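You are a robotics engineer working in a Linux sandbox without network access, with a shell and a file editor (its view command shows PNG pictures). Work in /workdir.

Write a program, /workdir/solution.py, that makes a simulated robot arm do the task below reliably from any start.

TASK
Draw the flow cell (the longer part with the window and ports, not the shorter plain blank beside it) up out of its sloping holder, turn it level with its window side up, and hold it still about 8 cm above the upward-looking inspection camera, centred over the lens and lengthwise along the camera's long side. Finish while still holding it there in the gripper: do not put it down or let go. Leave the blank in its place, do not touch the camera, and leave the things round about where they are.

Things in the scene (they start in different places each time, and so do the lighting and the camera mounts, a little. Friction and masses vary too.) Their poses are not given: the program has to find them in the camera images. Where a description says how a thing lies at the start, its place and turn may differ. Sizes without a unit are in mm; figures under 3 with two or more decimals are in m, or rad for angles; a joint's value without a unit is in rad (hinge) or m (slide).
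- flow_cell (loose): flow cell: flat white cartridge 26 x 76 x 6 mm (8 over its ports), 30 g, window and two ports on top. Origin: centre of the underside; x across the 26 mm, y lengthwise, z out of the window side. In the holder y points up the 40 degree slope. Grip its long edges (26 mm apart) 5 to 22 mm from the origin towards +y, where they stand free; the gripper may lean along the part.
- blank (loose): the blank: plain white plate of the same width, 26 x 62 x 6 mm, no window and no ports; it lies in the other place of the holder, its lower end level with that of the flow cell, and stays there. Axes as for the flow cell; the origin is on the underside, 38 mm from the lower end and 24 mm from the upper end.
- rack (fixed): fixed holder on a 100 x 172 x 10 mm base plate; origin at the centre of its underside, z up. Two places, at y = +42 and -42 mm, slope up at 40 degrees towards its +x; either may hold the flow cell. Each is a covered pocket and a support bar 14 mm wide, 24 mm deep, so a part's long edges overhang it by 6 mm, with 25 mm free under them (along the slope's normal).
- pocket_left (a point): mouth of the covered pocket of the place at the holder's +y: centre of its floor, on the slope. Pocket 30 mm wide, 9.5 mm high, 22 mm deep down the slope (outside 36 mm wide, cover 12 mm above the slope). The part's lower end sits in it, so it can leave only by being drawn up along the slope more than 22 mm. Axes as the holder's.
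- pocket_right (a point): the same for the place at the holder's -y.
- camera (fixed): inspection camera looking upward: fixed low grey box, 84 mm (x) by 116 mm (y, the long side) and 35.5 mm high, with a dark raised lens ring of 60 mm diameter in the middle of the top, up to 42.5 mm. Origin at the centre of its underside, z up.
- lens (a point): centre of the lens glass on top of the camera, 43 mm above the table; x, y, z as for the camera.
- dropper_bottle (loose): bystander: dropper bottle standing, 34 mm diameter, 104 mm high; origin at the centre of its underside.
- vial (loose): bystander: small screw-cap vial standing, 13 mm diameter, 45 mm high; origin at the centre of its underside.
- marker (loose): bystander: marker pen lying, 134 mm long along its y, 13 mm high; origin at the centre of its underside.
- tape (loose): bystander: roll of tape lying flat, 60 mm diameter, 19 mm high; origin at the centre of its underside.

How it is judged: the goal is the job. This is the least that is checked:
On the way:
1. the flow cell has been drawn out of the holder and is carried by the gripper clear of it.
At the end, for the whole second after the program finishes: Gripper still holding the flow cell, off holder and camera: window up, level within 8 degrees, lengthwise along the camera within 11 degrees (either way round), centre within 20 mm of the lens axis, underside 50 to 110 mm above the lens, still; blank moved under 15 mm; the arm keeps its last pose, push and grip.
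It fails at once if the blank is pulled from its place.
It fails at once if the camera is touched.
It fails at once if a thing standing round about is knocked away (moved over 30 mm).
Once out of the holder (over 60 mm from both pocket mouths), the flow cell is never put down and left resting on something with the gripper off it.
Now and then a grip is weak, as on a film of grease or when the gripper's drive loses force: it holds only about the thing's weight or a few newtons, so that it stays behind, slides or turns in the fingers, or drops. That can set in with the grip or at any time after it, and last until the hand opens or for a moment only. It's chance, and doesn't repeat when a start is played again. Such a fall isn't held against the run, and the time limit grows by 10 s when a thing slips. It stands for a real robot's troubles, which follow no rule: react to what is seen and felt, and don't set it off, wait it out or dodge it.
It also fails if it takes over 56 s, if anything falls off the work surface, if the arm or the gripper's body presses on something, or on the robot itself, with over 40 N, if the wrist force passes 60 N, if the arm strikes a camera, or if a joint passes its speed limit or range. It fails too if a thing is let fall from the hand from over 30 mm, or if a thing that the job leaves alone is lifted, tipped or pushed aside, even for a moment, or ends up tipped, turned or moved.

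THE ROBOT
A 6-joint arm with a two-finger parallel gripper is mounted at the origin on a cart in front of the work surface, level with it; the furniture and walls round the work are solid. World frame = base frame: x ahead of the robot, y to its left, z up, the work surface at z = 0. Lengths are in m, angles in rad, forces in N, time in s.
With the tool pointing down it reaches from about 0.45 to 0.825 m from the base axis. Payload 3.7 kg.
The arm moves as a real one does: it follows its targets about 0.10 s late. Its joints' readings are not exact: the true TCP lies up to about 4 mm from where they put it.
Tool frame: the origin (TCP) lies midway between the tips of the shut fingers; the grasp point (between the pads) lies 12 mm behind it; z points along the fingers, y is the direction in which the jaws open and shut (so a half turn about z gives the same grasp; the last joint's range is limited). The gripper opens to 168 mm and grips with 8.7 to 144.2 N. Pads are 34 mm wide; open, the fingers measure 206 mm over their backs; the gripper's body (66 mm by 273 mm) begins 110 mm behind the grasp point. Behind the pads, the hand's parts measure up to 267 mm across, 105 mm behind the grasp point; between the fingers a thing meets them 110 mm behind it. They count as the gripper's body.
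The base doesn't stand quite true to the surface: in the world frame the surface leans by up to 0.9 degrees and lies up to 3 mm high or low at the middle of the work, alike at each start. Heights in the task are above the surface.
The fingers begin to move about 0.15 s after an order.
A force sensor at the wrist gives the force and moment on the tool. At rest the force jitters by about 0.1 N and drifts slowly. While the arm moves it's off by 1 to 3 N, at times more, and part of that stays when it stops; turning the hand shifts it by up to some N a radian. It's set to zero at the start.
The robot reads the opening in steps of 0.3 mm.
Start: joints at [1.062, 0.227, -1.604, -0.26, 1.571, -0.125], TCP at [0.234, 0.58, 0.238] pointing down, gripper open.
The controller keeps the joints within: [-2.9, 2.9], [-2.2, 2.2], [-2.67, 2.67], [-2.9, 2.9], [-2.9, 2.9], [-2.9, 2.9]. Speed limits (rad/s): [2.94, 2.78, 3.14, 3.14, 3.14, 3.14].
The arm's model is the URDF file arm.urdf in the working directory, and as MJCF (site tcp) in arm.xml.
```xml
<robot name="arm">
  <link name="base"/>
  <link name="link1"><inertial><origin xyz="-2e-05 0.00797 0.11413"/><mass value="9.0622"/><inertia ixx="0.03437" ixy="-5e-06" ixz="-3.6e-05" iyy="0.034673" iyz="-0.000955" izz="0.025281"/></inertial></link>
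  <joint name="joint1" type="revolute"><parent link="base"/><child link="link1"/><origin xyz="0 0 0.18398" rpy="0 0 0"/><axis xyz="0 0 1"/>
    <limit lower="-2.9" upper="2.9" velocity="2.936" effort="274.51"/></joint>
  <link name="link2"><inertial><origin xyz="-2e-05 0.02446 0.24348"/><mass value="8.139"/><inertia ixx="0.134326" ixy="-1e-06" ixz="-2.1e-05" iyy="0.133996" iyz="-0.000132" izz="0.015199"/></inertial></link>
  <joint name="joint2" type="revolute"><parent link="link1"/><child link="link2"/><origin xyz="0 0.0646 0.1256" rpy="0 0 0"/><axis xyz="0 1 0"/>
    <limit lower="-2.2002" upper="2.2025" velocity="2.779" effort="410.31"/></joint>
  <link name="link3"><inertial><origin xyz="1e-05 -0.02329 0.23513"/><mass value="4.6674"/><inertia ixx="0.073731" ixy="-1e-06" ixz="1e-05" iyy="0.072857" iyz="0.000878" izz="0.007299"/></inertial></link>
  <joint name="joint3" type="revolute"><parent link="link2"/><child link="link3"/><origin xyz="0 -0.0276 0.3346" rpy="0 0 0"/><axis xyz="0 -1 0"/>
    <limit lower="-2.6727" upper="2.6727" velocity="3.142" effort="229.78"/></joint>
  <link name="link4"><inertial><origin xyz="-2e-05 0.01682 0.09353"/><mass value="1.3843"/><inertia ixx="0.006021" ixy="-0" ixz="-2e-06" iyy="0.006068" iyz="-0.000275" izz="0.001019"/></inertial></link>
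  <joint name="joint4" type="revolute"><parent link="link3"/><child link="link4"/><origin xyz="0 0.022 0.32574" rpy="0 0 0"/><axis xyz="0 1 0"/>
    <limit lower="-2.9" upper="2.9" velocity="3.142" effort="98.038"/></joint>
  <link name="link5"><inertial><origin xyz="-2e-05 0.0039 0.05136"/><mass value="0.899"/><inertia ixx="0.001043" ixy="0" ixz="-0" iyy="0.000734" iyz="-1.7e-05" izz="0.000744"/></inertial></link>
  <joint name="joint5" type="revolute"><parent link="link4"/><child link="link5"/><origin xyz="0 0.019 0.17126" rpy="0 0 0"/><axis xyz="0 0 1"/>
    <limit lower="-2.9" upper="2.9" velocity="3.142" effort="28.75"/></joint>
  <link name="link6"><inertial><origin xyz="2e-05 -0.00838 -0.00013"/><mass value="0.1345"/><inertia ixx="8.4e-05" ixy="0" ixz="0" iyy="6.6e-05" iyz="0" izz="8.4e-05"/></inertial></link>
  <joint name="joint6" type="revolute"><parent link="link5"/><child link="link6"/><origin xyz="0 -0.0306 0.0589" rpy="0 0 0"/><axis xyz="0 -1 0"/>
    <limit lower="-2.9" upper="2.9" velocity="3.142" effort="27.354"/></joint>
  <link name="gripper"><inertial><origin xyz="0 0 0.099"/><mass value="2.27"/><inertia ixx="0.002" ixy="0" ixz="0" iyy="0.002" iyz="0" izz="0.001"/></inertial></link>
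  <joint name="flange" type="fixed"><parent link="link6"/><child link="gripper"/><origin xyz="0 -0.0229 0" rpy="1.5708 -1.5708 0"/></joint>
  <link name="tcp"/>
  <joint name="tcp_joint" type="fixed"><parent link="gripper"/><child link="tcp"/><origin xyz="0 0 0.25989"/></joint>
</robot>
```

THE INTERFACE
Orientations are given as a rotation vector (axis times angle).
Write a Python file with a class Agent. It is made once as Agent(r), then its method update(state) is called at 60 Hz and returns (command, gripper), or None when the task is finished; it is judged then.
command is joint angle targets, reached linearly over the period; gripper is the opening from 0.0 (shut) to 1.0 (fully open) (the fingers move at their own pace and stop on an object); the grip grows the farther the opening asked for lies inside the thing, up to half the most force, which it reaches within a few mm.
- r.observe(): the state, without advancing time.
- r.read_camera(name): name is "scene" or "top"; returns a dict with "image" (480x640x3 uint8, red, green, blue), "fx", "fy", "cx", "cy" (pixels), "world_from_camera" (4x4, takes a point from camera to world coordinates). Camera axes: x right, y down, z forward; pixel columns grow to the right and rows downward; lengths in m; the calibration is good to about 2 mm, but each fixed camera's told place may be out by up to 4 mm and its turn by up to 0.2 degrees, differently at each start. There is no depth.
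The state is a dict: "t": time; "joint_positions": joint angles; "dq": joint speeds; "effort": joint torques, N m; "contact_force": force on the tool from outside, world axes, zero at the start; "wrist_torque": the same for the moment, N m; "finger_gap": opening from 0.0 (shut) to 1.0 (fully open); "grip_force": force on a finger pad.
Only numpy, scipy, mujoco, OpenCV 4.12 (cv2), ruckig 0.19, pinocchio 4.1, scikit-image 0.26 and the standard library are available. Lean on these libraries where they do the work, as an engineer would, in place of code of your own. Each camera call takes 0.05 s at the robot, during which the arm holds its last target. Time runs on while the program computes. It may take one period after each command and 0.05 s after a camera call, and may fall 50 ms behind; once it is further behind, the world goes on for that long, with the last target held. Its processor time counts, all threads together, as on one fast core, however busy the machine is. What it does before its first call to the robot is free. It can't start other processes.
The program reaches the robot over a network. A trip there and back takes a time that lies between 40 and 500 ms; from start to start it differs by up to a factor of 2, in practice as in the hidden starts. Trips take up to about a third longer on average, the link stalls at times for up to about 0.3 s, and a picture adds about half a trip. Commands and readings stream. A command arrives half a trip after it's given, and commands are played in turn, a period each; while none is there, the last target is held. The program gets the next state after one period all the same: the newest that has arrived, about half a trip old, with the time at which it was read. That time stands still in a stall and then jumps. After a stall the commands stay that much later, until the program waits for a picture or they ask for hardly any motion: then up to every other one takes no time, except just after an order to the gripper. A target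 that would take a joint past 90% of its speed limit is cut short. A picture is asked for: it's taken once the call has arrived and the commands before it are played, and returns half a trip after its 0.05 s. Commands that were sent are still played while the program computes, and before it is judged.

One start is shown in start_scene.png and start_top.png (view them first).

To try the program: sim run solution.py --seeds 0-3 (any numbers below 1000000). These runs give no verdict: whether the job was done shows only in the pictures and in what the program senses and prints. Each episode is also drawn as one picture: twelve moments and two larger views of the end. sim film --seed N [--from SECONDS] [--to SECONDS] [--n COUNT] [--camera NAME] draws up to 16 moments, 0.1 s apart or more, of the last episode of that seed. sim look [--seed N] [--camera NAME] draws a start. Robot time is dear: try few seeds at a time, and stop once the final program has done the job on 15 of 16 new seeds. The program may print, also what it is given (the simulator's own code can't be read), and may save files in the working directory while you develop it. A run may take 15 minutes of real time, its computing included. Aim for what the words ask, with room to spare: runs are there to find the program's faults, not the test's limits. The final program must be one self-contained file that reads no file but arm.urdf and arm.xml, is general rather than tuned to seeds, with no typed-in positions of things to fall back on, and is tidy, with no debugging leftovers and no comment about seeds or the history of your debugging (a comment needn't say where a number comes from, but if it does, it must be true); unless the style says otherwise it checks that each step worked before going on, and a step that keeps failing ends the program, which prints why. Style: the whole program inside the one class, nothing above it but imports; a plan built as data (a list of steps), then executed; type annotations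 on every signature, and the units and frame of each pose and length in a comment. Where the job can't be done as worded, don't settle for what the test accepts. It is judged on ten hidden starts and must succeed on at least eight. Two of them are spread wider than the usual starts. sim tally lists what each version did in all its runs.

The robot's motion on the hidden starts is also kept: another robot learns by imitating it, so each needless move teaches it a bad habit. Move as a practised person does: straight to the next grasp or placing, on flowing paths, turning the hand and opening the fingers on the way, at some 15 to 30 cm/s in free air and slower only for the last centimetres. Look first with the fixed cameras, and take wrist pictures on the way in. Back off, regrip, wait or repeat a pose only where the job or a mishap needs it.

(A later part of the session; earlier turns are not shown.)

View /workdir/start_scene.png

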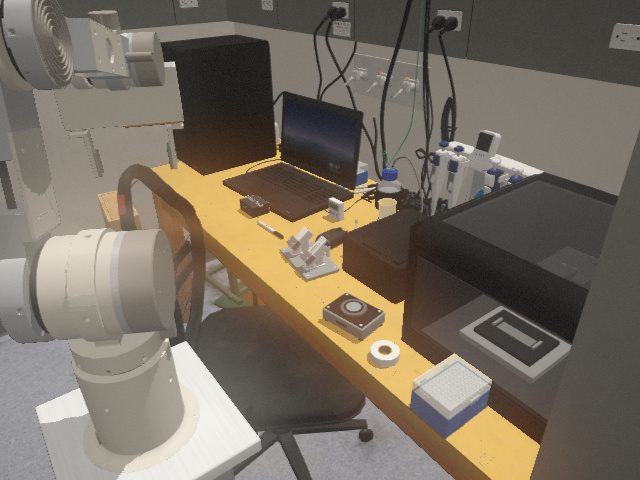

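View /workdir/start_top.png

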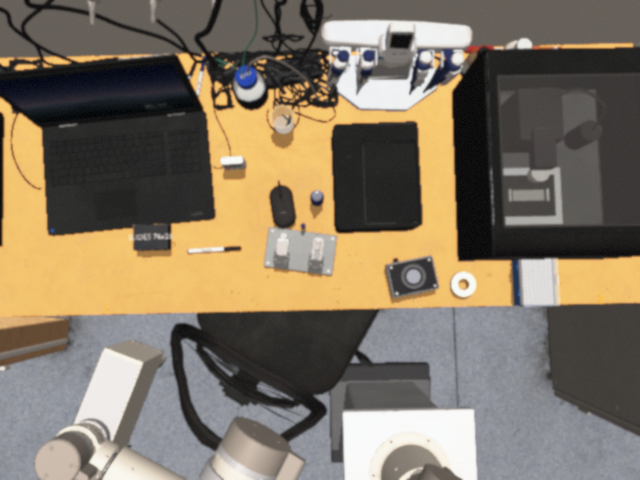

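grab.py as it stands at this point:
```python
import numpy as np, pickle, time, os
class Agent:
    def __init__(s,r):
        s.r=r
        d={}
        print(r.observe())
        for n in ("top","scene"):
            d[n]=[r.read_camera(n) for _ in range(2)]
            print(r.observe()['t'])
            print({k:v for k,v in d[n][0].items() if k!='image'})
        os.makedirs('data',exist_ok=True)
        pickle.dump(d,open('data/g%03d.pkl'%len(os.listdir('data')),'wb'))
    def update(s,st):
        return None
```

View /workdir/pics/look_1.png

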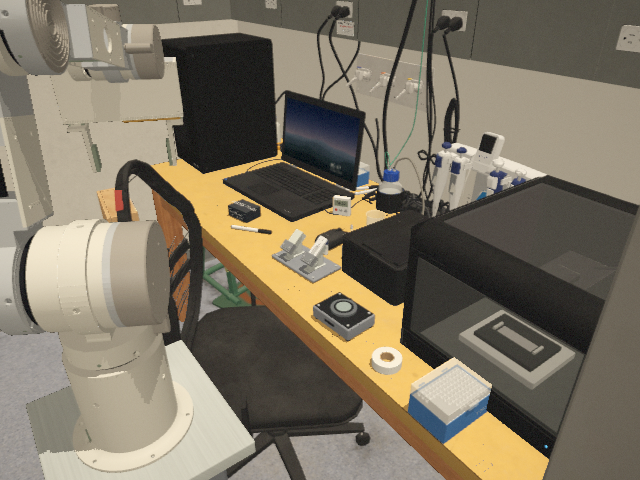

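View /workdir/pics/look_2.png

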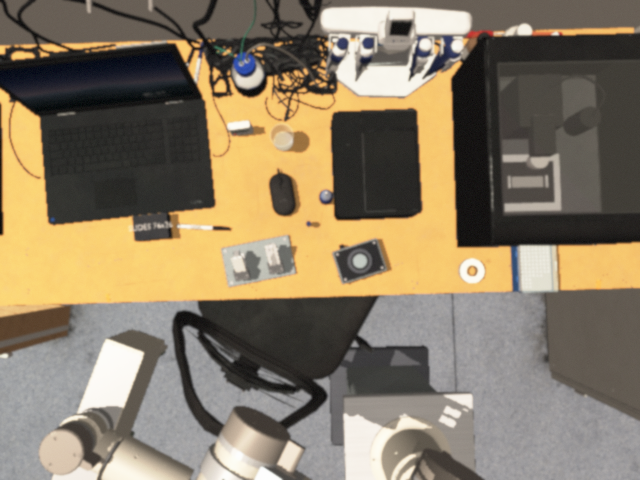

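```bash
cd /workdir; sim run grab.py --seeds 1-7 | grep -E "seed|^ +[0-9.]+$"
cat > zoom.py <<'E'
import numpy as np,pickle,cv2,glob
def proj(c,P):
    T=np.linalg.inv(c['world_from_camera']);p=P@T[:3,:3].T+T[:3,3]
    return np.stack([c['fx']*p[...,0]/p[...,2]+c['cx'],c['fy']*p[...,1]/p[...,2]+c['cy']],-1)
a=[];b=[]
for f in sorted(glob.glob('data/g*.pkl')):
    d=pickle.load(open(f,'rb'))
    print(d['top'][0]['world_from_camera'][:3,3],d['top'][0]['fx'],d['scene'][0]['world_from_camera'][:3,3])
    a.append(cv2.resize(d['top'][0]['image'][180:320,200:470],None,fx=3,fy=3,interpolation=cv2.INTER_CUBIC))
    b.append(cv2.resize(d['scene'][0]['image'][200:350,240:420],None,fx=3,fy=3,interpolation=cv2.INTER_CUBIC))
cv2.imwrite('pics/a.png',np.vstack([np.hstack(a[i:i+2]) for i in range(0,8,2)])[...,::-1])
cv2.imwrite('pics/b.png',np.vstack([np.hstack(b[i:i+4]) for i in range(0,8,4)])[...,::-1])
E
python3 zoom.py
```

View /workdir/pics/a.png

View /workdir/pics/b.png

```text
seed 1: ran (2.46 s)
    0.5083
    1.0833
seed 2: ran (3.18 s)
    0.8083
    1.7417
seed 3: ran (2.58 s)
    0.55
    1.1917
seed 4: ran (2.69 s)
    0.5833
    1.275
seed 5: ran (2.48 s)
    0.5
    1.1
seed 6: ran (2.66 s)
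    0.5333
    1.2667
seed 7: ran (2.73 s)
    0.6167
    1.325
[0.50014578 0.24405024 1.3796346 ] 560.9949495093718 [-0.09252008 -0.68270445  0.69494521]
[0.50238971 0.23259006 1.37679263] 560.9949495093718 [-0.07720498 -0.66488075  0.69940773]
[0.48696278 0.22615787 1.40349177] 560.9949495093718 [-0.09652254 -0.68456193  0.7055381 ]
[0.50243626 0.22558341 1.39880187] 560.9949495093718 [-0.087612   -0.67331668  0.70958188]
[0.50416448 0.23107428 1.37426856] 560.9949495093718 [-0.08089029 -0.66185128  0.71926558]
[0.47801538 0.23177126 1.4037394 ] 560.9949495093718 [-0.08656759 -0.6562986   0.69689755]
[0.48667881 0.21254585 1.40328721] 560.9949495093718 [-0.0752124  -0.65638591  0.72040963]
[0.50420469 0.24255318 1.37294143] 560.9949495093718 [-0.10591891 -0.67769644  0.6931588 ]
```

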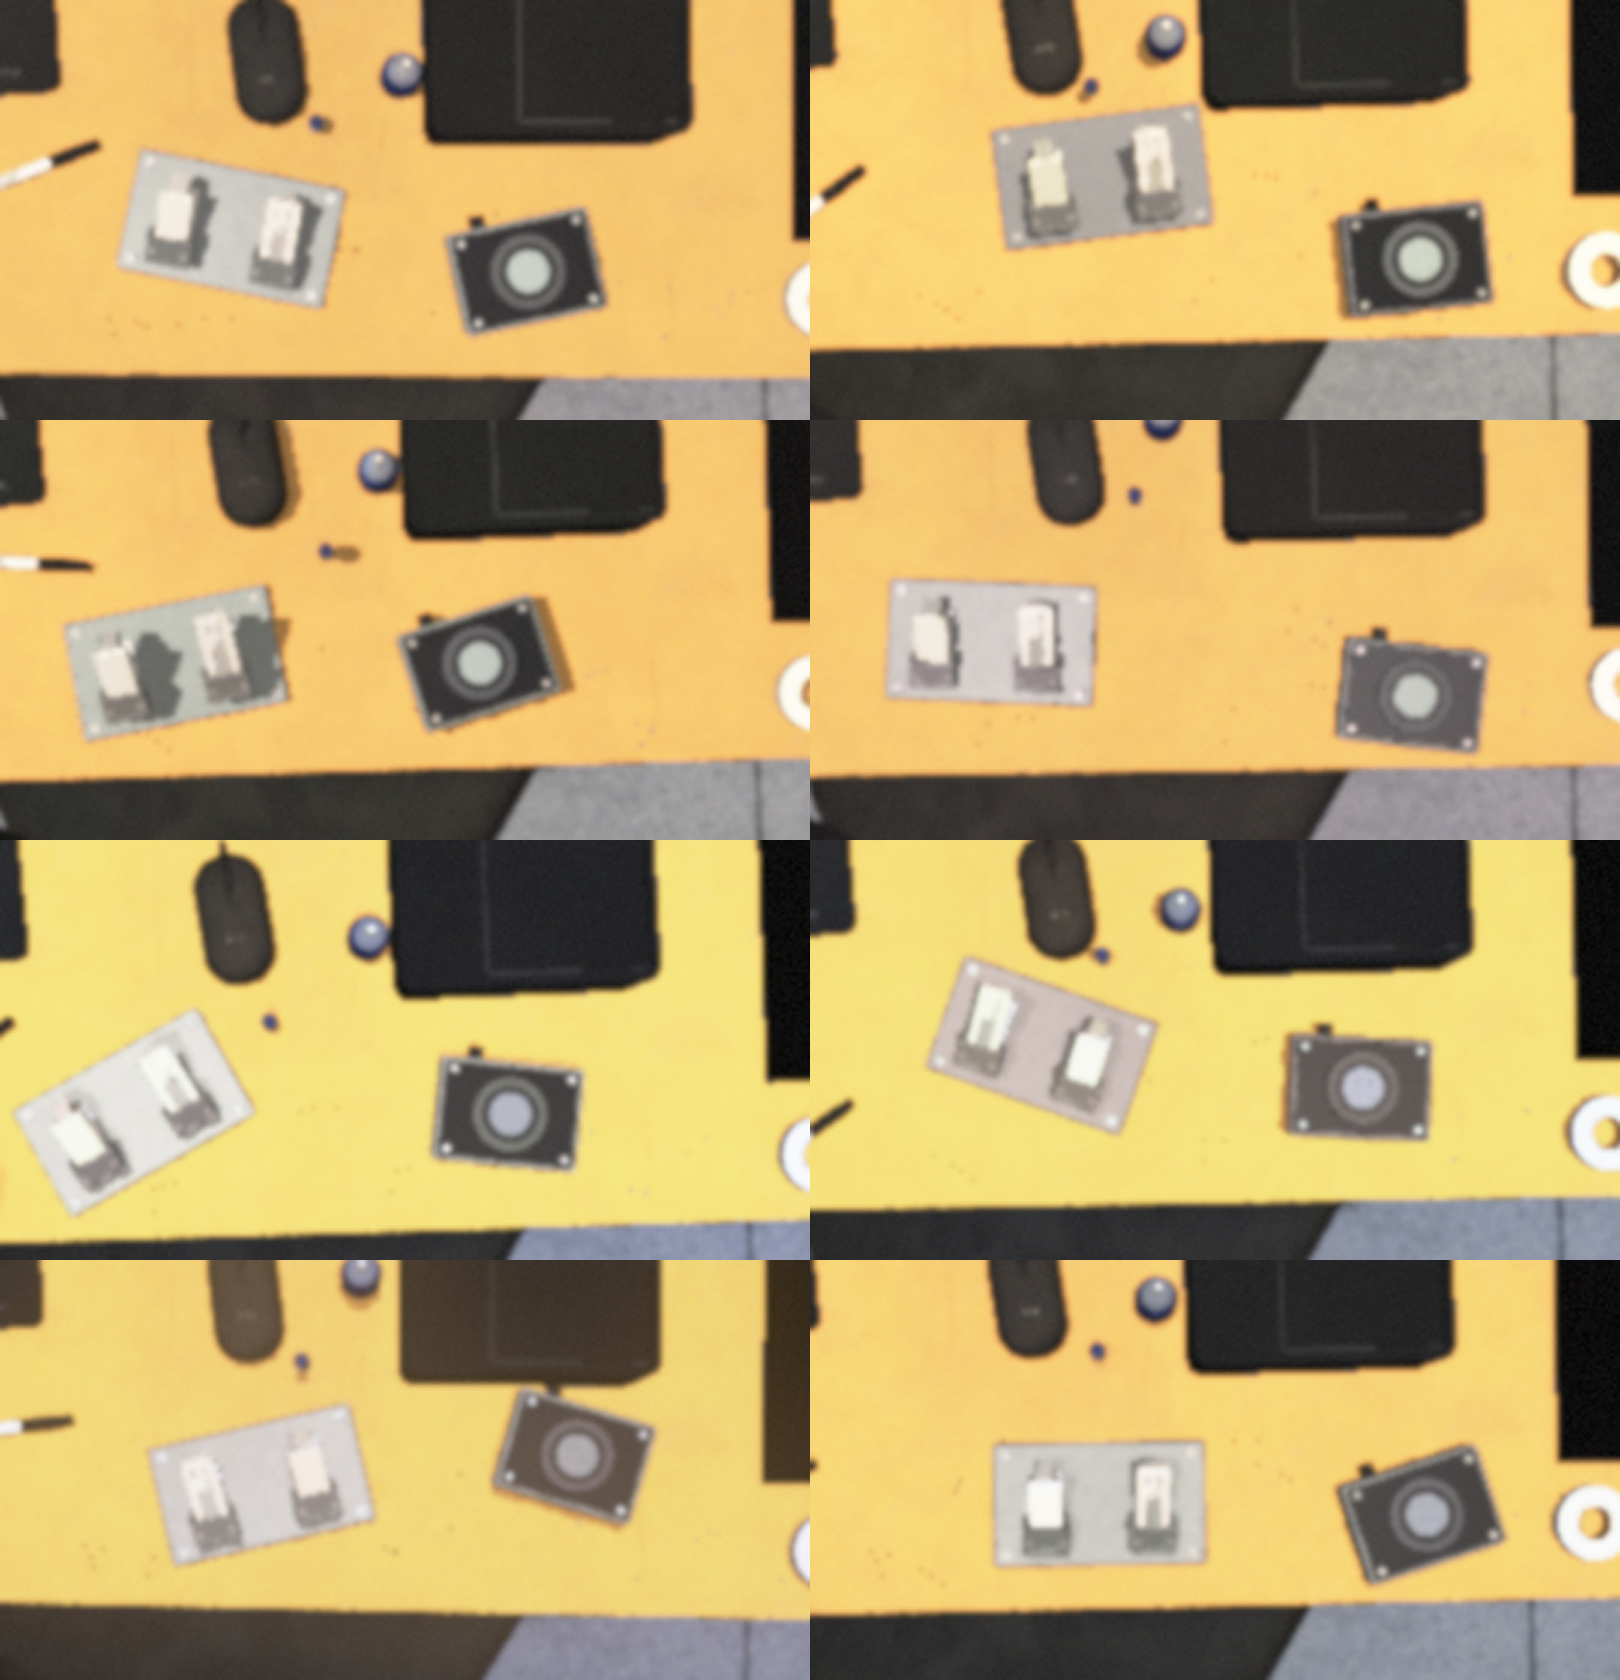

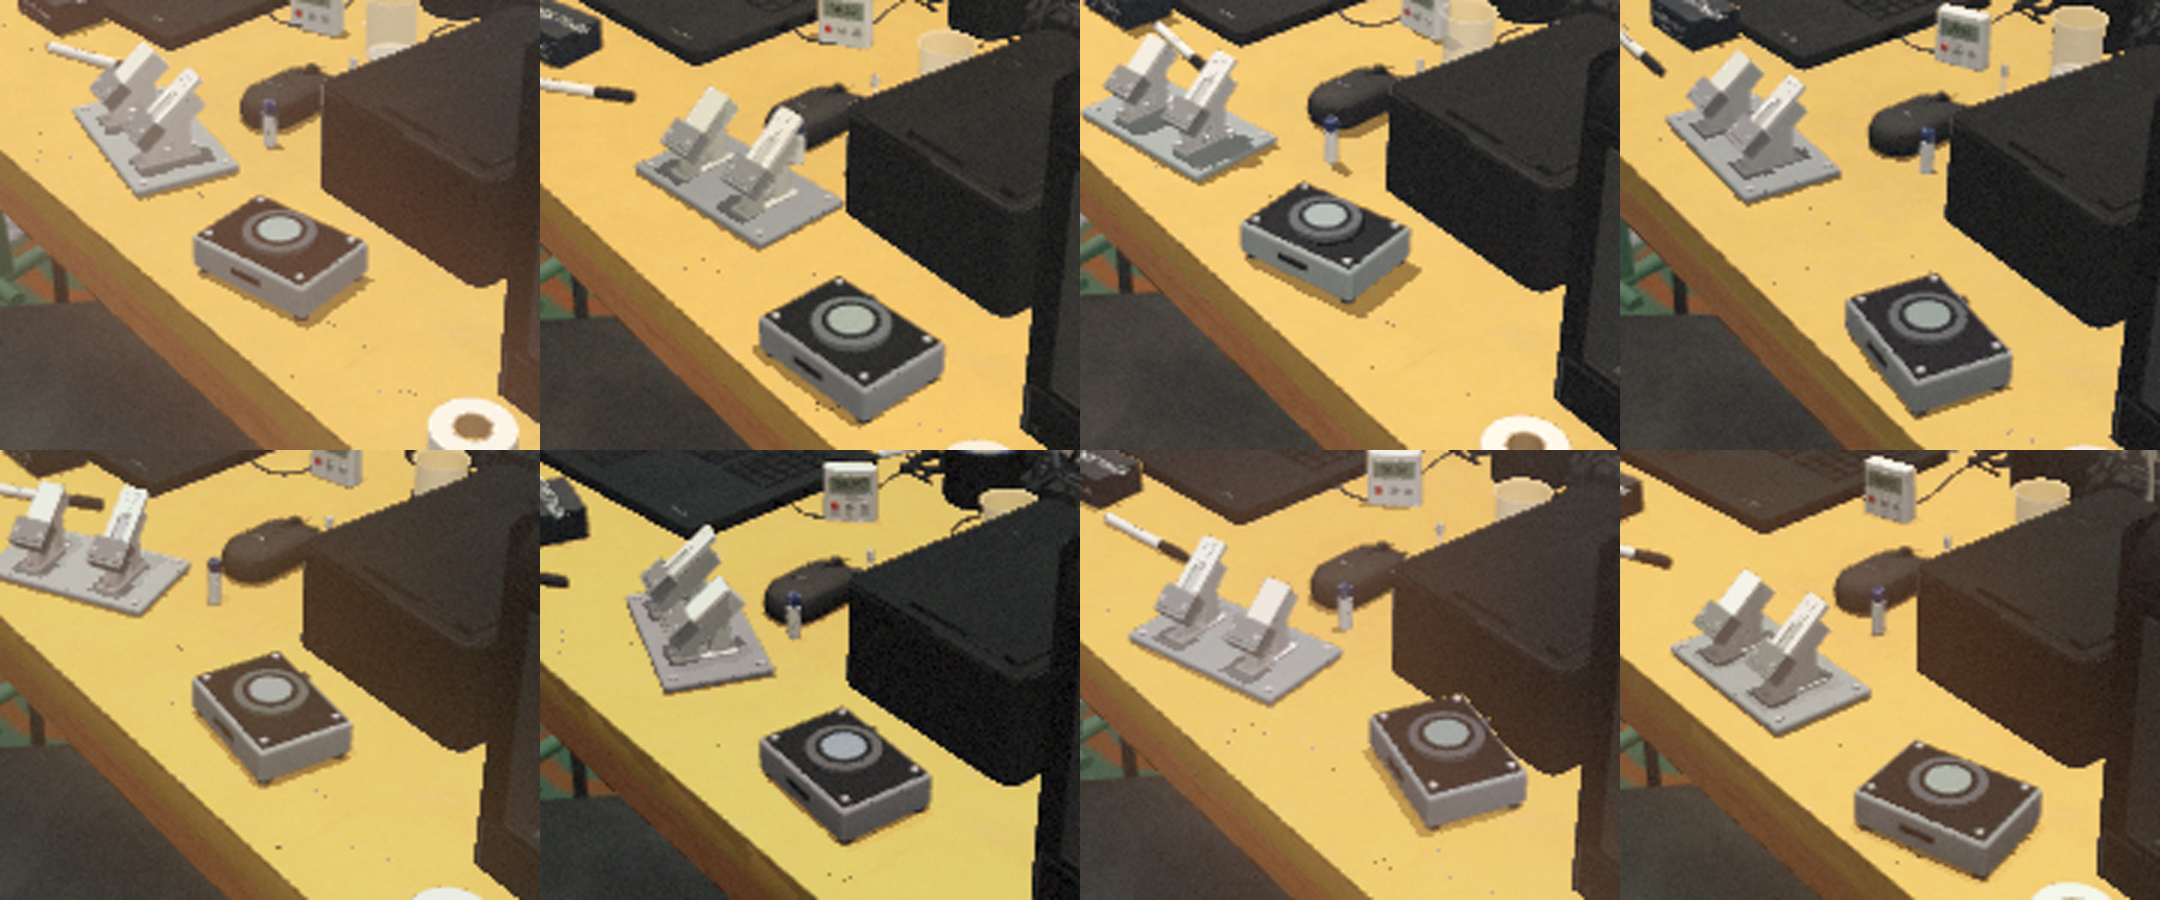

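```bash
cd /workdir; cat > u.py <<'E'
import numpy as np,pickle,cv2,glob
def proj(c,P):
    T=np.linalg.inv(c['world_from_camera']);p=np.asarray(P)@T[:3,:3].T+T[:3,3]
    return np.stack([c['fx']*p[...,0]/p[...,2]+c['cx'],c['fy']*p[...,1]/p[...,2]+c['cy']],-1)
def ray(c,uv):
    T=c['world_from_camera'];d=T[:3,:3]@[(uv[0]-c['cx'])/c['fx'],(uv[1]-c['cy'])/c['fy'],1];return T[:3,3],d/np.linalg.norm(d)
def onz(c,uv,z):
    o,d=ray(c,uv);return o+d*(z-o[2])/d[2]
def tri(a,ua,b,ub):
    A=0;B=0
    for o,d in (ray(a,ua),ray(b,ub)):
        M=np.eye(3)-np.outer(d,d);A=A+M;B=B+M@o
    p=np.linalg.solve(A,B);return p.round(3),(proj(a,p)-ua).round(1)
def load(i): return pickle.load(open('data/g%03d.pkl'%i,'rb'))
E
python3 -c "
from u import *
d=load(1)
cv2.imwrite('pics/a.png',np.vstack([cv2.resize(d[n][0]['image'],None,fx=2,fy=2,interpolation=cv2.INTER_CUBIC) for n in ('top','scene')])[...,::-1])
for n in d: print((d[n][0]['image'].astype(float)-d[n][1]['image']).std()/1.414)
o=[]
for i in (0,3,4,7):
  d=load(i);o.append(cv2.resize(d['scene'][0]['image'][205:290,235:335],None,fx=8,fy=8,interpolation=cv2.INTER_CUBIC))
cv2.imwrite('pics/b.png',np.vstack([np.hstack(o[:2]),np.hstack(o[2:])])[...,::-1])
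"
```

View /workdir/pics/a.png

View /workdir/pics/b.png

```text
1.1034225736099248
1.9632117849467952
```

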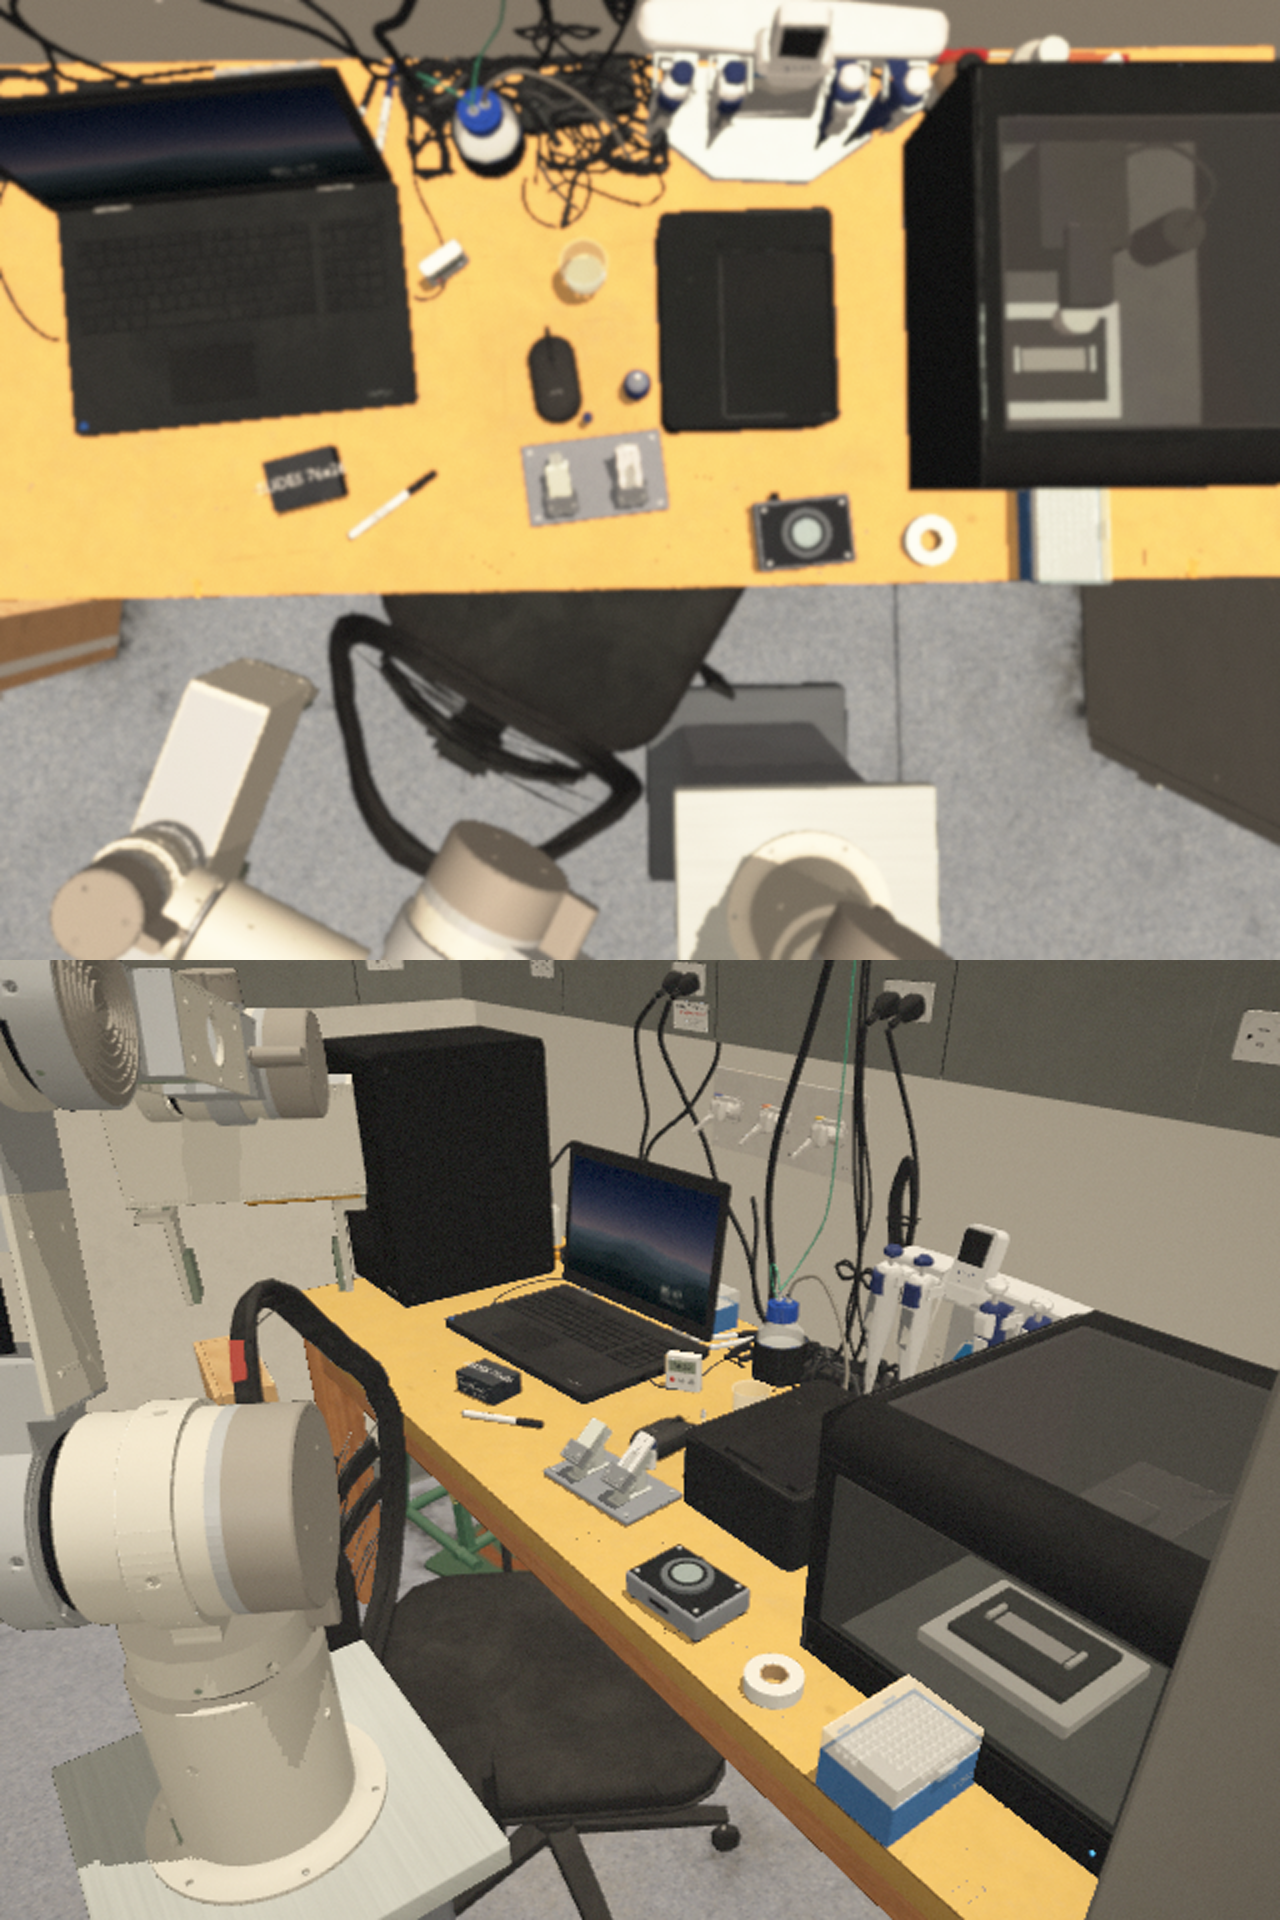

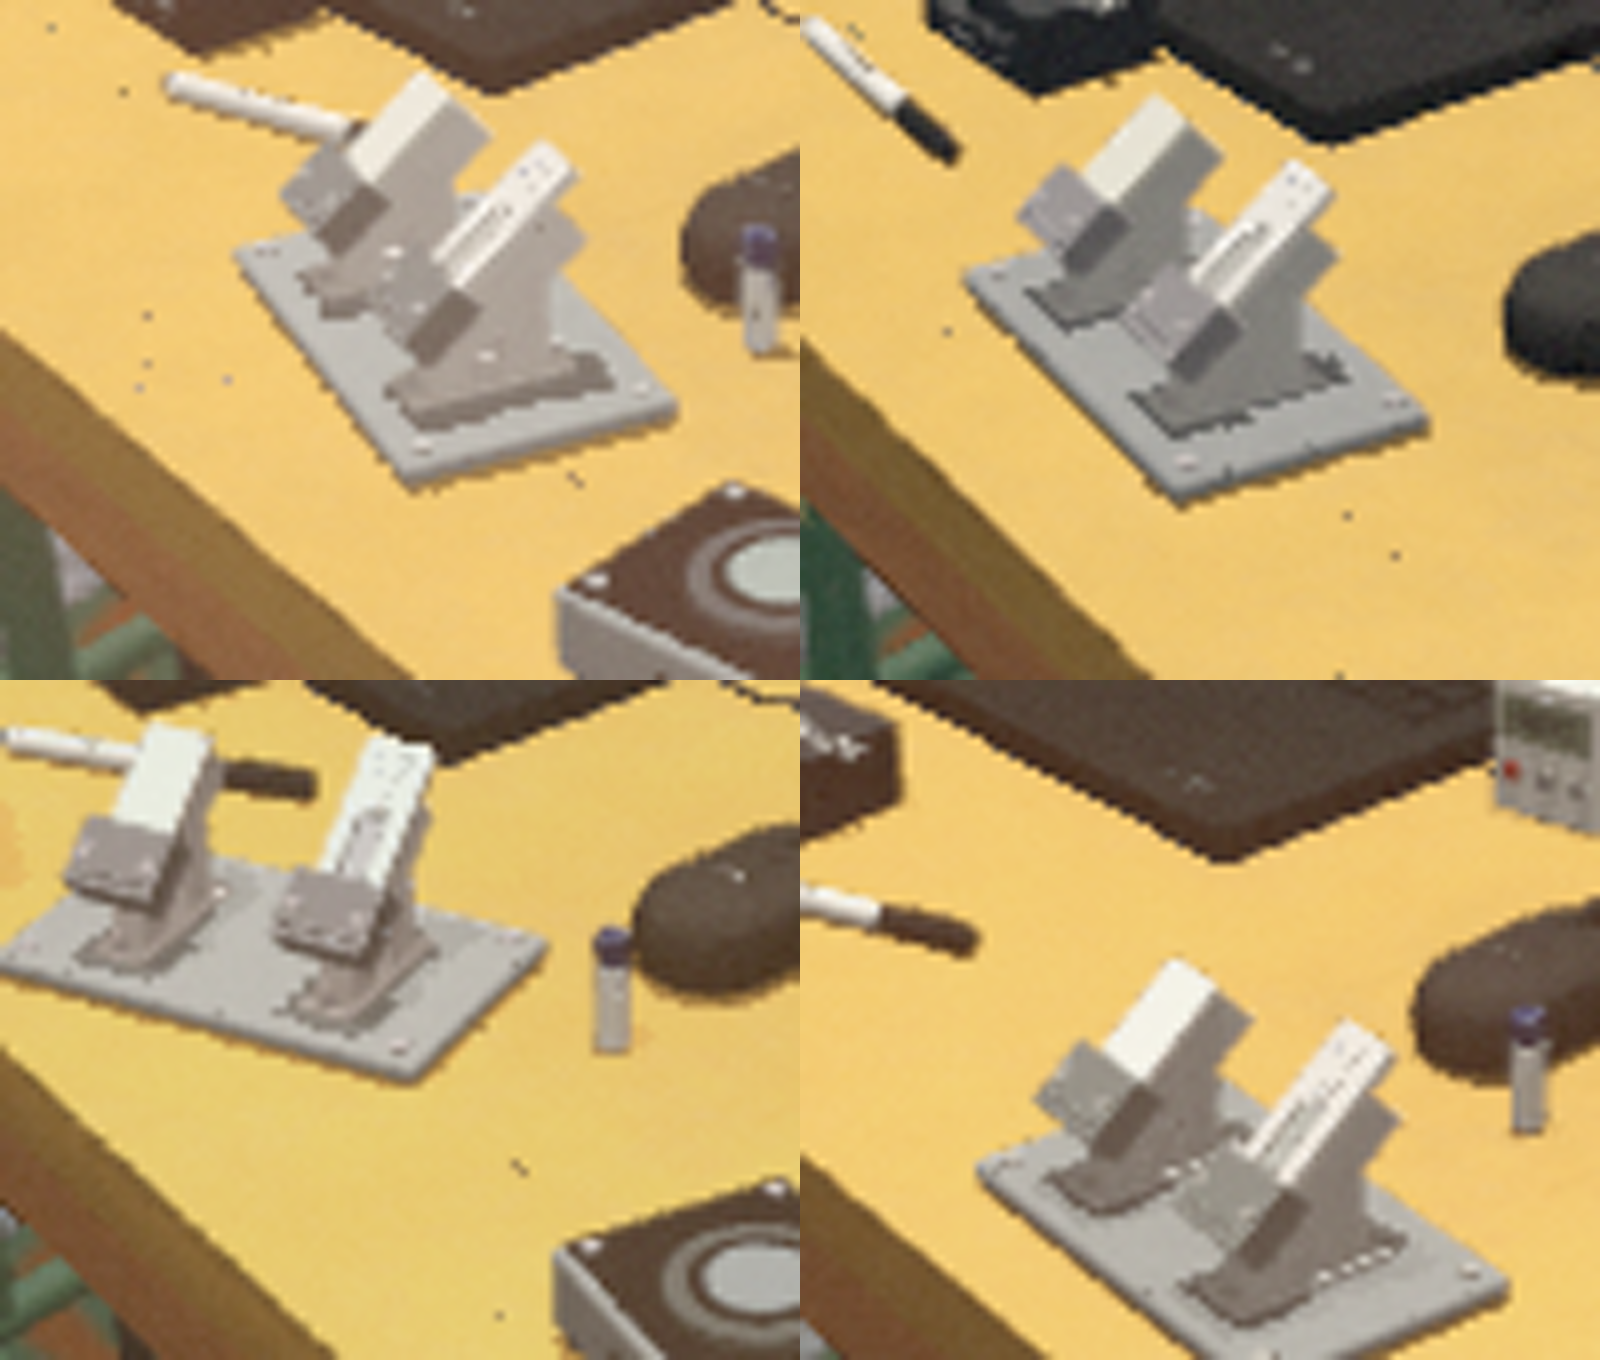

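```bash
cd /workdir; cat > t1.py <<'E'
from u import *
d=load(1);t=d['top'][0];s=d['scene'][0]
def epi(name,us):
    o,dd=ray(s,us)
    print(name)
    for z in np.arange(0.0,0.45,0.05):
        p=onz(s,us,z);print('  ',p.round(3),proj(t,p).round(0))
epi('chair top left',(132,163));epi('chair top right',(190,210))
print('blackbox corner',tri(t,(331,213),s,(342,243)),tri(t,(418,208),s,(397,270)))
print('printer',onz(t,(455,243),0),onz(s,(402,340),0),tri(t,(489,220),s,(418,225)))
print('edge',onz(t,(320,295),0),onz(t,(200,297),0))
E
python3 t1.py
cat > k.py <<'E'
import numpy as np, mujoco
from scipy.spatial.transform import Rotation as R
m=mujoco.MjModel.from_xml_path('arm.xml');D=mujoco.MjData(m)
def fk(q):
    D.qpos[:]=q;mujoco.mj_kinematics(m,D);mujoco.mj_comPos(m,D);return D.site_xpos[0].copy(),D.site_xmat[0].reshape(3,3).copy()
def ik(p,Rm,q):
    q=np.array(q,float);J=np.zeros((6,6))
    for i in range(200):
        a,b=fk(q);e=np.r_[p-a,R.from_matrix(Rm@b.T).as_rotvec()]
        if abs(e).max()<1e-6:break
        mujoco.mj_jacSite(m,D,J[:3],J[3:],0);dq=np.linalg.solve(J.T@J+1e-4*np.eye(6),J.T@e);q+=dq*min(1,.2/abs(dq).max())
    return q
q0=[1.062, 0.227, -1.604, -0.26, 1.571, -0.125]
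if __name__=='__main__':
  np.set_printoptions(precision=3,suppress=True)
  print(fk(q0),D.xpos)
  for yaw in (-30,0,30):
   for tilt in (0,10,20,40):
    Rm=(R.from_euler('z',yaw,degrees=True)*R.from_euler('y',-tilt,degrees=True)).as_matrix()@np.diag([-1,1,-1.])
    q=ik(np.array([.5,.3,.07]),Rm,q0);print(yaw,tilt,q,D.xpos[3],D.xpos[4])
  for sg in (90,-90):
   for tilt in (0,20,30,40):
    Rm=(R.from_euler('z',sg,degrees=True)*R.from_euler('y',tilt,degrees=True)).as_matrix()@np.diag([-1,1,-1.])
    q=ik(np.array([.48,.03,.12]),Rm,q0);print(sg,tilt,q,D.xpos[3],D.xpos[4])
E
python3 k.py
```

```text
chair top left
   [0.401 1.284 0.   ] [-127.  301.]
   [0.367 1.145 0.05 ] [-83. 316.]
   [0.333 1.005 0.1  ] [-36. 332.]
   [0.298 0.866 0.15 ] [ 15. 350.]
   [0.264 0.727 0.2  ] [ 70. 370.]
   [0.23  0.587 0.25 ] [130. 391.]
   [0.196 0.448 0.3  ] [196. 414.]
   [0.162 0.309 0.35 ] [268. 439.]
   [0.127 0.169 0.4  ] [347. 467.]
chair top right
   [0.417 0.74  0.   ] [ 99. 289.]
   [0.382 0.64  0.05 ] [134. 305.]
   [0.347 0.54  0.1  ] [172. 322.]
   [0.311 0.439 0.15 ] [213. 340.]
   [0.276 0.339 0.2  ] [257. 360.]
   [0.24  0.238 0.25 ] [306. 382.]
   [0.205 0.138 0.3  ] [359. 405.]
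   [0.17  0.037 0.35 ] [417. 431.]
   [ 0.134 -0.063  0.4  ] [481. 460.]
blackbox corner (array([0.591, 0.171, 0.081]), array([ 1.1, -1.6])) (array([ 0.595, -0.025,  0.101]), array([ 0.5, -0.7]))
printer [ 0.51303707 -0.13381777  0.        ] [ 0.5298581  -0.12262427  0.        ] (array([ 0.55 , -0.124,  0.274]), array([-2.6,  2.8]))
edge [0.39211842 0.20108515 0.        ] [0.39321466 0.49422354 0.        ]
(array([0.234, 0.58 , 0.238]), array([[ 0.374,  0.927, -0.   ],
       [ 0.927, -0.374, -0.   ],
       [-0.   , -0.   , -1.   ]])) [[ 0.     0.     0.   ]
 [ 0.     0.     0.184]
 [-0.056  0.031  0.31 ]
 [ 0.004  0.084  0.636]
 [ 0.138  0.369  0.552]
 [ 0.205  0.528  0.552]
 [ 0.234  0.58   0.521]
 [ 0.234  0.58   0.498]]
-30 0 [ 0.406  0.38  -2.005 -0.814  1.571 -2.212] [0.099 0.083 0.62 ] [0.296 0.192 0.383]
-30 10 [ 0.486  0.397 -2.104 -1.023  1.423 -2.139] [0.097 0.093 0.618] [0.259 0.203 0.357]
-30 20 [ 0.57   0.454 -2.175 -1.223  1.262 -2.074] [0.104 0.11  0.61 ] [0.226 0.215 0.327]
-30 40 [ 0.737  0.681 -2.223 -1.584  0.912 -1.967] [0.131 0.169 0.57 ] [0.173 0.237 0.253]
0 0 [ 0.406  0.38  -2.005 -0.814  1.571 -2.735] [0.099 0.083 0.62 ] [0.296 0.192 0.383]
0 10 [ 0.447  0.399 -2.178 -1.165  1.496 -2.701] [0.101 0.09  0.618] [0.249 0.185 0.342]
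0 20 [ 0.494  0.507 -2.302 -1.548  1.408 -2.673] [0.126 0.11  0.602] [0.209 0.179 0.294]
0 40 [ 0.602  0.96  -2.328 -2.322  1.198 -2.657] [0.205 0.186 0.501] [0.153 0.177 0.179]
30 0 [ 0.406  0.38  -2.005 -0.814  1.571 -3.259] [0.099 0.083 0.62 ] [0.296 0.192 0.383]
30 10 [ 0.394  0.395 -2.207 -1.204  1.593 -3.269] [0.105 0.084 0.618] [0.251 0.168 0.339]
30 20 [ 0.38   0.518 -2.352 -1.645  1.62  -3.277] [0.14  0.096 0.6  ] [0.213 0.149 0.286]
30 40 [ 0.343  1.053 -2.383 -2.555  1.686 -3.28 ] [0.261 0.133 0.475] [0.165 0.122 0.164]
90 0 [-0.1   -0.012 -2.286 -0.704  1.571  1.47 ] [-0.     0.037  0.644] [0.249 0.034 0.433]
90 20 [ 0.121  0.065 -2.242 -0.693  1.224  1.7  ] [0.017 0.039 0.643] [0.254 0.09  0.425]
90 30 [ 0.219  0.126 -2.193 -0.623  1.061  1.822] [0.033 0.045 0.642] [0.261 0.119 0.42 ]
90 40 [ 0.302  0.197 -2.124 -0.504  0.91   1.958] [0.051 0.055 0.638] [0.272 0.147 0.416]
-90 0 [-0.1   -0.012 -2.286 -0.704  1.571 -1.671] [-0.     0.037  0.644] [0.249 0.034 0.433]
-90 20 [-0.321 -0.01  -2.255 -0.56   1.901 -1.91 ] [0.009 0.036 0.644] [ 0.257 -0.023  0.441]
-90 30 [-0.416  0.028 -2.206 -0.433  2.046 -2.042] [0.023 0.03  0.644] [ 0.267 -0.054  0.444]
-90 40 [-0.497  0.092 -2.129 -0.27   2.171 -2.187] [0.045 0.018 0.643] [ 0.283 -0.086  0.446]
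```

```bash
cd /workdir; cat > p.py <<'E'
from u import *
import time, itertools
from scipy.ndimage import map_coordinates
from scipy.optimize import least_squares
def Rz(a): return np.array([[np.cos(a),-np.sin(a),0],[np.sin(a),np.cos(a),0],[0,0,1]])
def feats(c):
    im=c['image'].astype(np.float32)
    return (im[...,0]+im[...,1])/2-im[...,2], im[...,2]
def samp(c,img,P):
    uv=proj(c,P).astype(np.float32); return cv2.remap(img,uv[...,0],uv[...,1],cv2.INTER_LINEAR,borderMode=cv2.BORDER_REPLICATE)
def coarse(c,size,lens):
    Y,B=feats(c);st=.004
    X,Yy=np.meshgrid(np.arange(.25,.95,st),np.arange(-.6,.8,st),indexing='ij')
    P=np.stack([X,Yy,X*0+size[2]],-1)
    y=np.clip((samp(c,Y,P)-30)/40,0,1); b=np.clip((samp(c,B,P)-70)/50,0,1)*(1-y); dk=1-y-b
    F=np.dstack([y,b,dk]).astype(np.float32)
    n=int(np.hypot(*size[:2])/2/st)+5;g=np.arange(-n,n+1)*st;gx,gy=np.meshgrid(g,g,indexing='ij')
    best=(-9,)
    for a in np.radians(np.arange(-90,90,7.5)):
        u=gx*np.cos(a)+gy*np.sin(a);v=-gx*np.sin(a)+gy*np.cos(a)
        d=np.maximum(abs(u)-size[0]/2,abs(v)-size[1]/2);r=np.hypot(u,v)
        out=(d>.002)&(d<.012)
        if lens: br=r<.014;da=(d<-.006)&(r>.034);ks=[out/out.sum(),br/br.sum(),da/da.sum()];w=3
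        else: br=(d<-.002)&(d>-.016);ks=[out/out.sum(),br/br.sum(),0*br];w=2
        S=cv2.matchTemplate(F,np.dstack(ks).astype(np.float32),cv2.TM_CCORR)/w
        i,j=np.unravel_index(S.argmax(),S.shape)
        if S[i,j]>best[0]:best=(S[i,j],X[i+n,j+n],Yy[i+n,j+n],a)
    return best
def refine(c,size,p):
    Y,B=feats(c);p=np.array(p)
    C=np.array(list(itertools.product((-.5,.5),(-.5,.5),(0,1))))*size
    W=lambda p,P:P@Rz(p[2]).T+[p[0],p[1],0]
    for reach in (6,3,2.5):
        px=proj(c,W(p,C));h=cv2.convexHull(px.astype(np.float32),returnPoints=False)[:,0]
        P=[];N=[]
        for i,j in zip(h,np.roll(h,-1)):
            e=px[j]-px[i];L=np.linalg.norm(e);k=int(L/1.5)
            if k<4:continue
            n=np.array([e[1],-e[0]])/L;n*=np.sign(n@(px[i]-px.mean(0)))
            f=np.linspace(.1,.9,k)[:,None];P.append(C[i]*(1-f)+C[j]*f);N.append(np.tile(n,(k,1)))
        P=np.vstack(P);N=np.vstack(N);uv=proj(c,W(p,P));s=np.arange(-reach,reach+.01,.25)
        Q=uv[:,None]+N[:,None]*s[None,:,None]
        pr=map_coordinates(Y,[Q[...,1],Q[...,0]],order=1);g=np.diff(pr,axis=1);sm=(s[1:]+s[:-1])/2
        w=np.clip(g-.4*g.max(1,keepdims=True),0,None);ok=(pr[:,-1]-pr[:,0]>40)
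        off=(w@sm)/(w.sum(1)+1e-9);tg=(uv+N*off[:,None])[ok]
        r=least_squares(lambda p:((proj(c,W(p,P[ok]))-tg)*N[ok]).sum(1),p,loss='cauchy',f_scale=.5,x_scale=[.001,.001,.01]);p=r.x
    return p,ok.mean(),np.median(abs(r.fun)),np.median(r.fun)
if __name__=='__main__':
  np.set_printoptions(precision=4,suppress=True,linewidth=150);res=[]
  for i in range(8):
    d=load(i);t,s=d['top'][0],d['scene'][0];o=[]
    for size,l in (((.1,.172,.01),0),((.084,.116,.0355),1)):
        t0=time.process_time();b=coarse(t,size,l);t1=time.process_time();a=refine(t,size,b[1:]);e=refine(s,size,a[0])
        print(i,l,np.array(b),a[0],np.array(a[1:]).round(2),(e[0]-a[0])*[1e3,1e3,57.3],np.array(e[1:]).round(2),round(t1-t0,3),round(time.process_time()-t1,3));o.append((a[0],e[0]))
    res.append(o)
  pickle.dump(res,open('fits.pkl','wb'))
E
python3 p.py
```

```text
0 0 [ 0.9571  0.518   0.324  -0.1309] [ 0.5198  0.3242 -0.1961] [1.   0.06 0.05] [ 2.6221  8.3338 -0.4266] [0.71 0.25 0.25] 1.035 0.045
0 1 [0.9617 0.486  0.088  0.2618] [0.4867 0.0862 0.2113] [0.98 0.32 0.32] [-0.9545  2.8048 -4.8752] [0.88 0.53 0.49] 0.871 0.04
1 0 [0.9714 0.53   0.256  0.1309] [0.5314 0.2545 0.1095] [1.   0.31 0.31] [7.4766 1.0137 0.3495] [0.75 0.18 0.17] 0.873 0.039
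1 1 [0.9821 0.462  0.004  0.    ] [0.4605 0.0046 0.0847] [0.98 0.44 0.43] [10.4869  0.9786 -0.7836] [0.79 0.39 0.29] 0.734 0.049
2 0 [0.9628 0.494  0.36   0.1309] [0.4951 0.361  0.1691] [1.   0.11 0.08] [-2.5643  8.9789  0.4094] [0.76 0.25 0.24] 0.938 0.043
2 1 [0.9631 0.486  0.112  0.2618] [0.487  0.1116 0.2756] [0.98 0.13 0.04] [ 1.7754 12.4195  0.9523] [0.86 0.44 0.35] 0.848 0.035
3 0 [ 0.9518  0.506   0.356  -0.1309] [ 0.5064  0.356  -0.0516] [1.   0.11 0.1 ] [ 0.2466  5.9046 -0.0431] [0.73 0.18 0.18] 0.899 0.03
3 1 [0.8041 0.458  0.012  0.    ] [ 0.4592  0.0131 -0.1322] [0.98 0.21 0.2 ] [ 2.7987  8.6498 -1.6899] [0.89 0.56 0.47] 0.78 0.062
4 0 [0.9801 0.498  0.38   0.5236] [0.4973 0.3821 0.4879] [1.   0.14 0.14] [1.7197 5.6896 0.478 ] [0.83 0.2  0.15] 0.784 0.026
4 1 [0.9527 0.486  0.08   0.    ] [ 0.4864  0.0826 -0.1373] [0.99 0.25 0.24] [ 0.3547 -3.2852 -1.1423] [0.85 0.61 0.61] 0.636 0.037
5 0 [ 0.9795  0.53    0.312  -0.3927] [ 0.5304  0.3104 -0.358 ] [1.  0.2 0.2] [2.9519 5.5405 0.0875] [0.8  0.22 0.13] 0.877 0.039
5 1 [0.8627 0.49   0.048  0.    ] [ 0.4901  0.0502 -0.0754] [0.98 0.32 0.31] [ 7.1791  6.8949 -0.1865] [0.85 0.48 0.45] 0.744 0.066
6 0 [0.9942 0.502  0.276  0.2618] [0.5012 0.2777 0.2531] [1.   0.05 0.02] [ 5.147  11.1629  0.3422] [0.79 0.24 0.23] 0.726 0.025
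6 1 [ 0.8973  0.53    0.024  -0.2618] [ 0.5299  0.0217 -0.2708] [0.96 0.2  0.19] [ 9.4381 13.2749 -0.7053] [0.56 0.19 0.09] 0.767 0.034
7 0 [0.9831 0.486  0.24   0.    ] [0.485  0.241  0.0014] [1.   0.11 0.11] [-0.8961  2.8846 -0.2437] [0.75 0.19 0.18] 0.813 0.03
7 1 [ 0.9304  0.474  -0.016   0.2618] [ 0.4724 -0.0172  0.295 ] [0.98 0.27 0.26] [-0.0117  3.8358  0.8526] [0.95 0.66 0.49] 0.704 0.029
```

```bash
cd /workdir; cat > t2.py <<'E'
from p import *
res=pickle.load(open('fits.pkl','rb'))
c40,s40=np.cos(np.radians(40)),np.sin(np.radians(40))
cell=[-1,-1,-1,-1,-1,1,1,-1]
# top-face edges of both parts: fit origin (x0,z0) in the rack frame
def topface(x0,z0,yc,u,v,h=.006): return np.stack([x0+v*c40-h*s40,yc+u,z0+v*s40+h*c40+0*u],-1)
def W(p,P):return P@Rz(p[2]).T+[p[0],p[1],0]
def score(i,k,x0,z0,dy=0):
    d=Ds[i];c=d[('top','scene')[k]][0];B=Bs[i][k];p=res[i][0][k];tot=0;e=.0015
    for yc,top in ((.042*cell[i]+dy,.038),(-.042*cell[i]+dy,.024)):
        v=np.linspace(-.006,top-.003,12);u=np.linspace(-.010,.010,8)
        f=lambda u,v:samp(c,B,W(p,topface(x0,z0,yc,u+0*v,v+0*u))[None]).sum()
        tot+=f(.013-e,v)-f(.013+e,v)+f(-.013+e,v)-f(-.013-e,v)+f(u,top-e)-f(u,top+e)
    return tot
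Ds=[load(i) for i in range(8)];Bs=[[feats(d[n][0])[1] for n in('top','scene')] for d in Ds]
xs=np.arange(-.02,.02,.001);zs=np.arange(.035,.08,.001);A=0
for i in range(8):
    S=np.array([[score(i,0,x,z)+score(i,1,x,z) for z in zs] for x in xs]);a,b=np.unravel_index(S.argmax(),S.shape);print(i,xs[a].round(4),zs[b].round(4));A=A+S
a,b=np.unravel_index(A.argmax(),A.shape);x0,z0=xs[a],zs[b];print(x0,z0)
rows=[]
v,u=np.meshgrid(np.arange(.06,-.05,-.0005),np.arange(.025,-.025,-.0005),indexing='ij')
for k,n in enumerate(('top','scene')):
    o=[]
    for i in range(8):
      for yc in(.042,-.042):
        im=samp(Ds[i][n][0],Ds[i][n][0]['image'],W(res[i][0][k],topface(x0,z0,yc,u,v)))
        im=im.copy();cv2.rectangle(im,(24,44),(76,196),(255,0,0),1);o.append(im)
    rows.append(np.hstack(o))
cv2.imwrite('pics/a.png',np.vstack(rows)[...,::-1])
E
python3 t2.py
```

View /workdir/pics/a.png

```text
0 0.003 0.058
1 0.003 0.057
2 0.002 0.058
3 0.002 0.057
4 0.003 0.056
5 0.003 0.057
6 0.002 0.057
7 0.002 0.057
0.00300000000000002 0.05700000000000002
```

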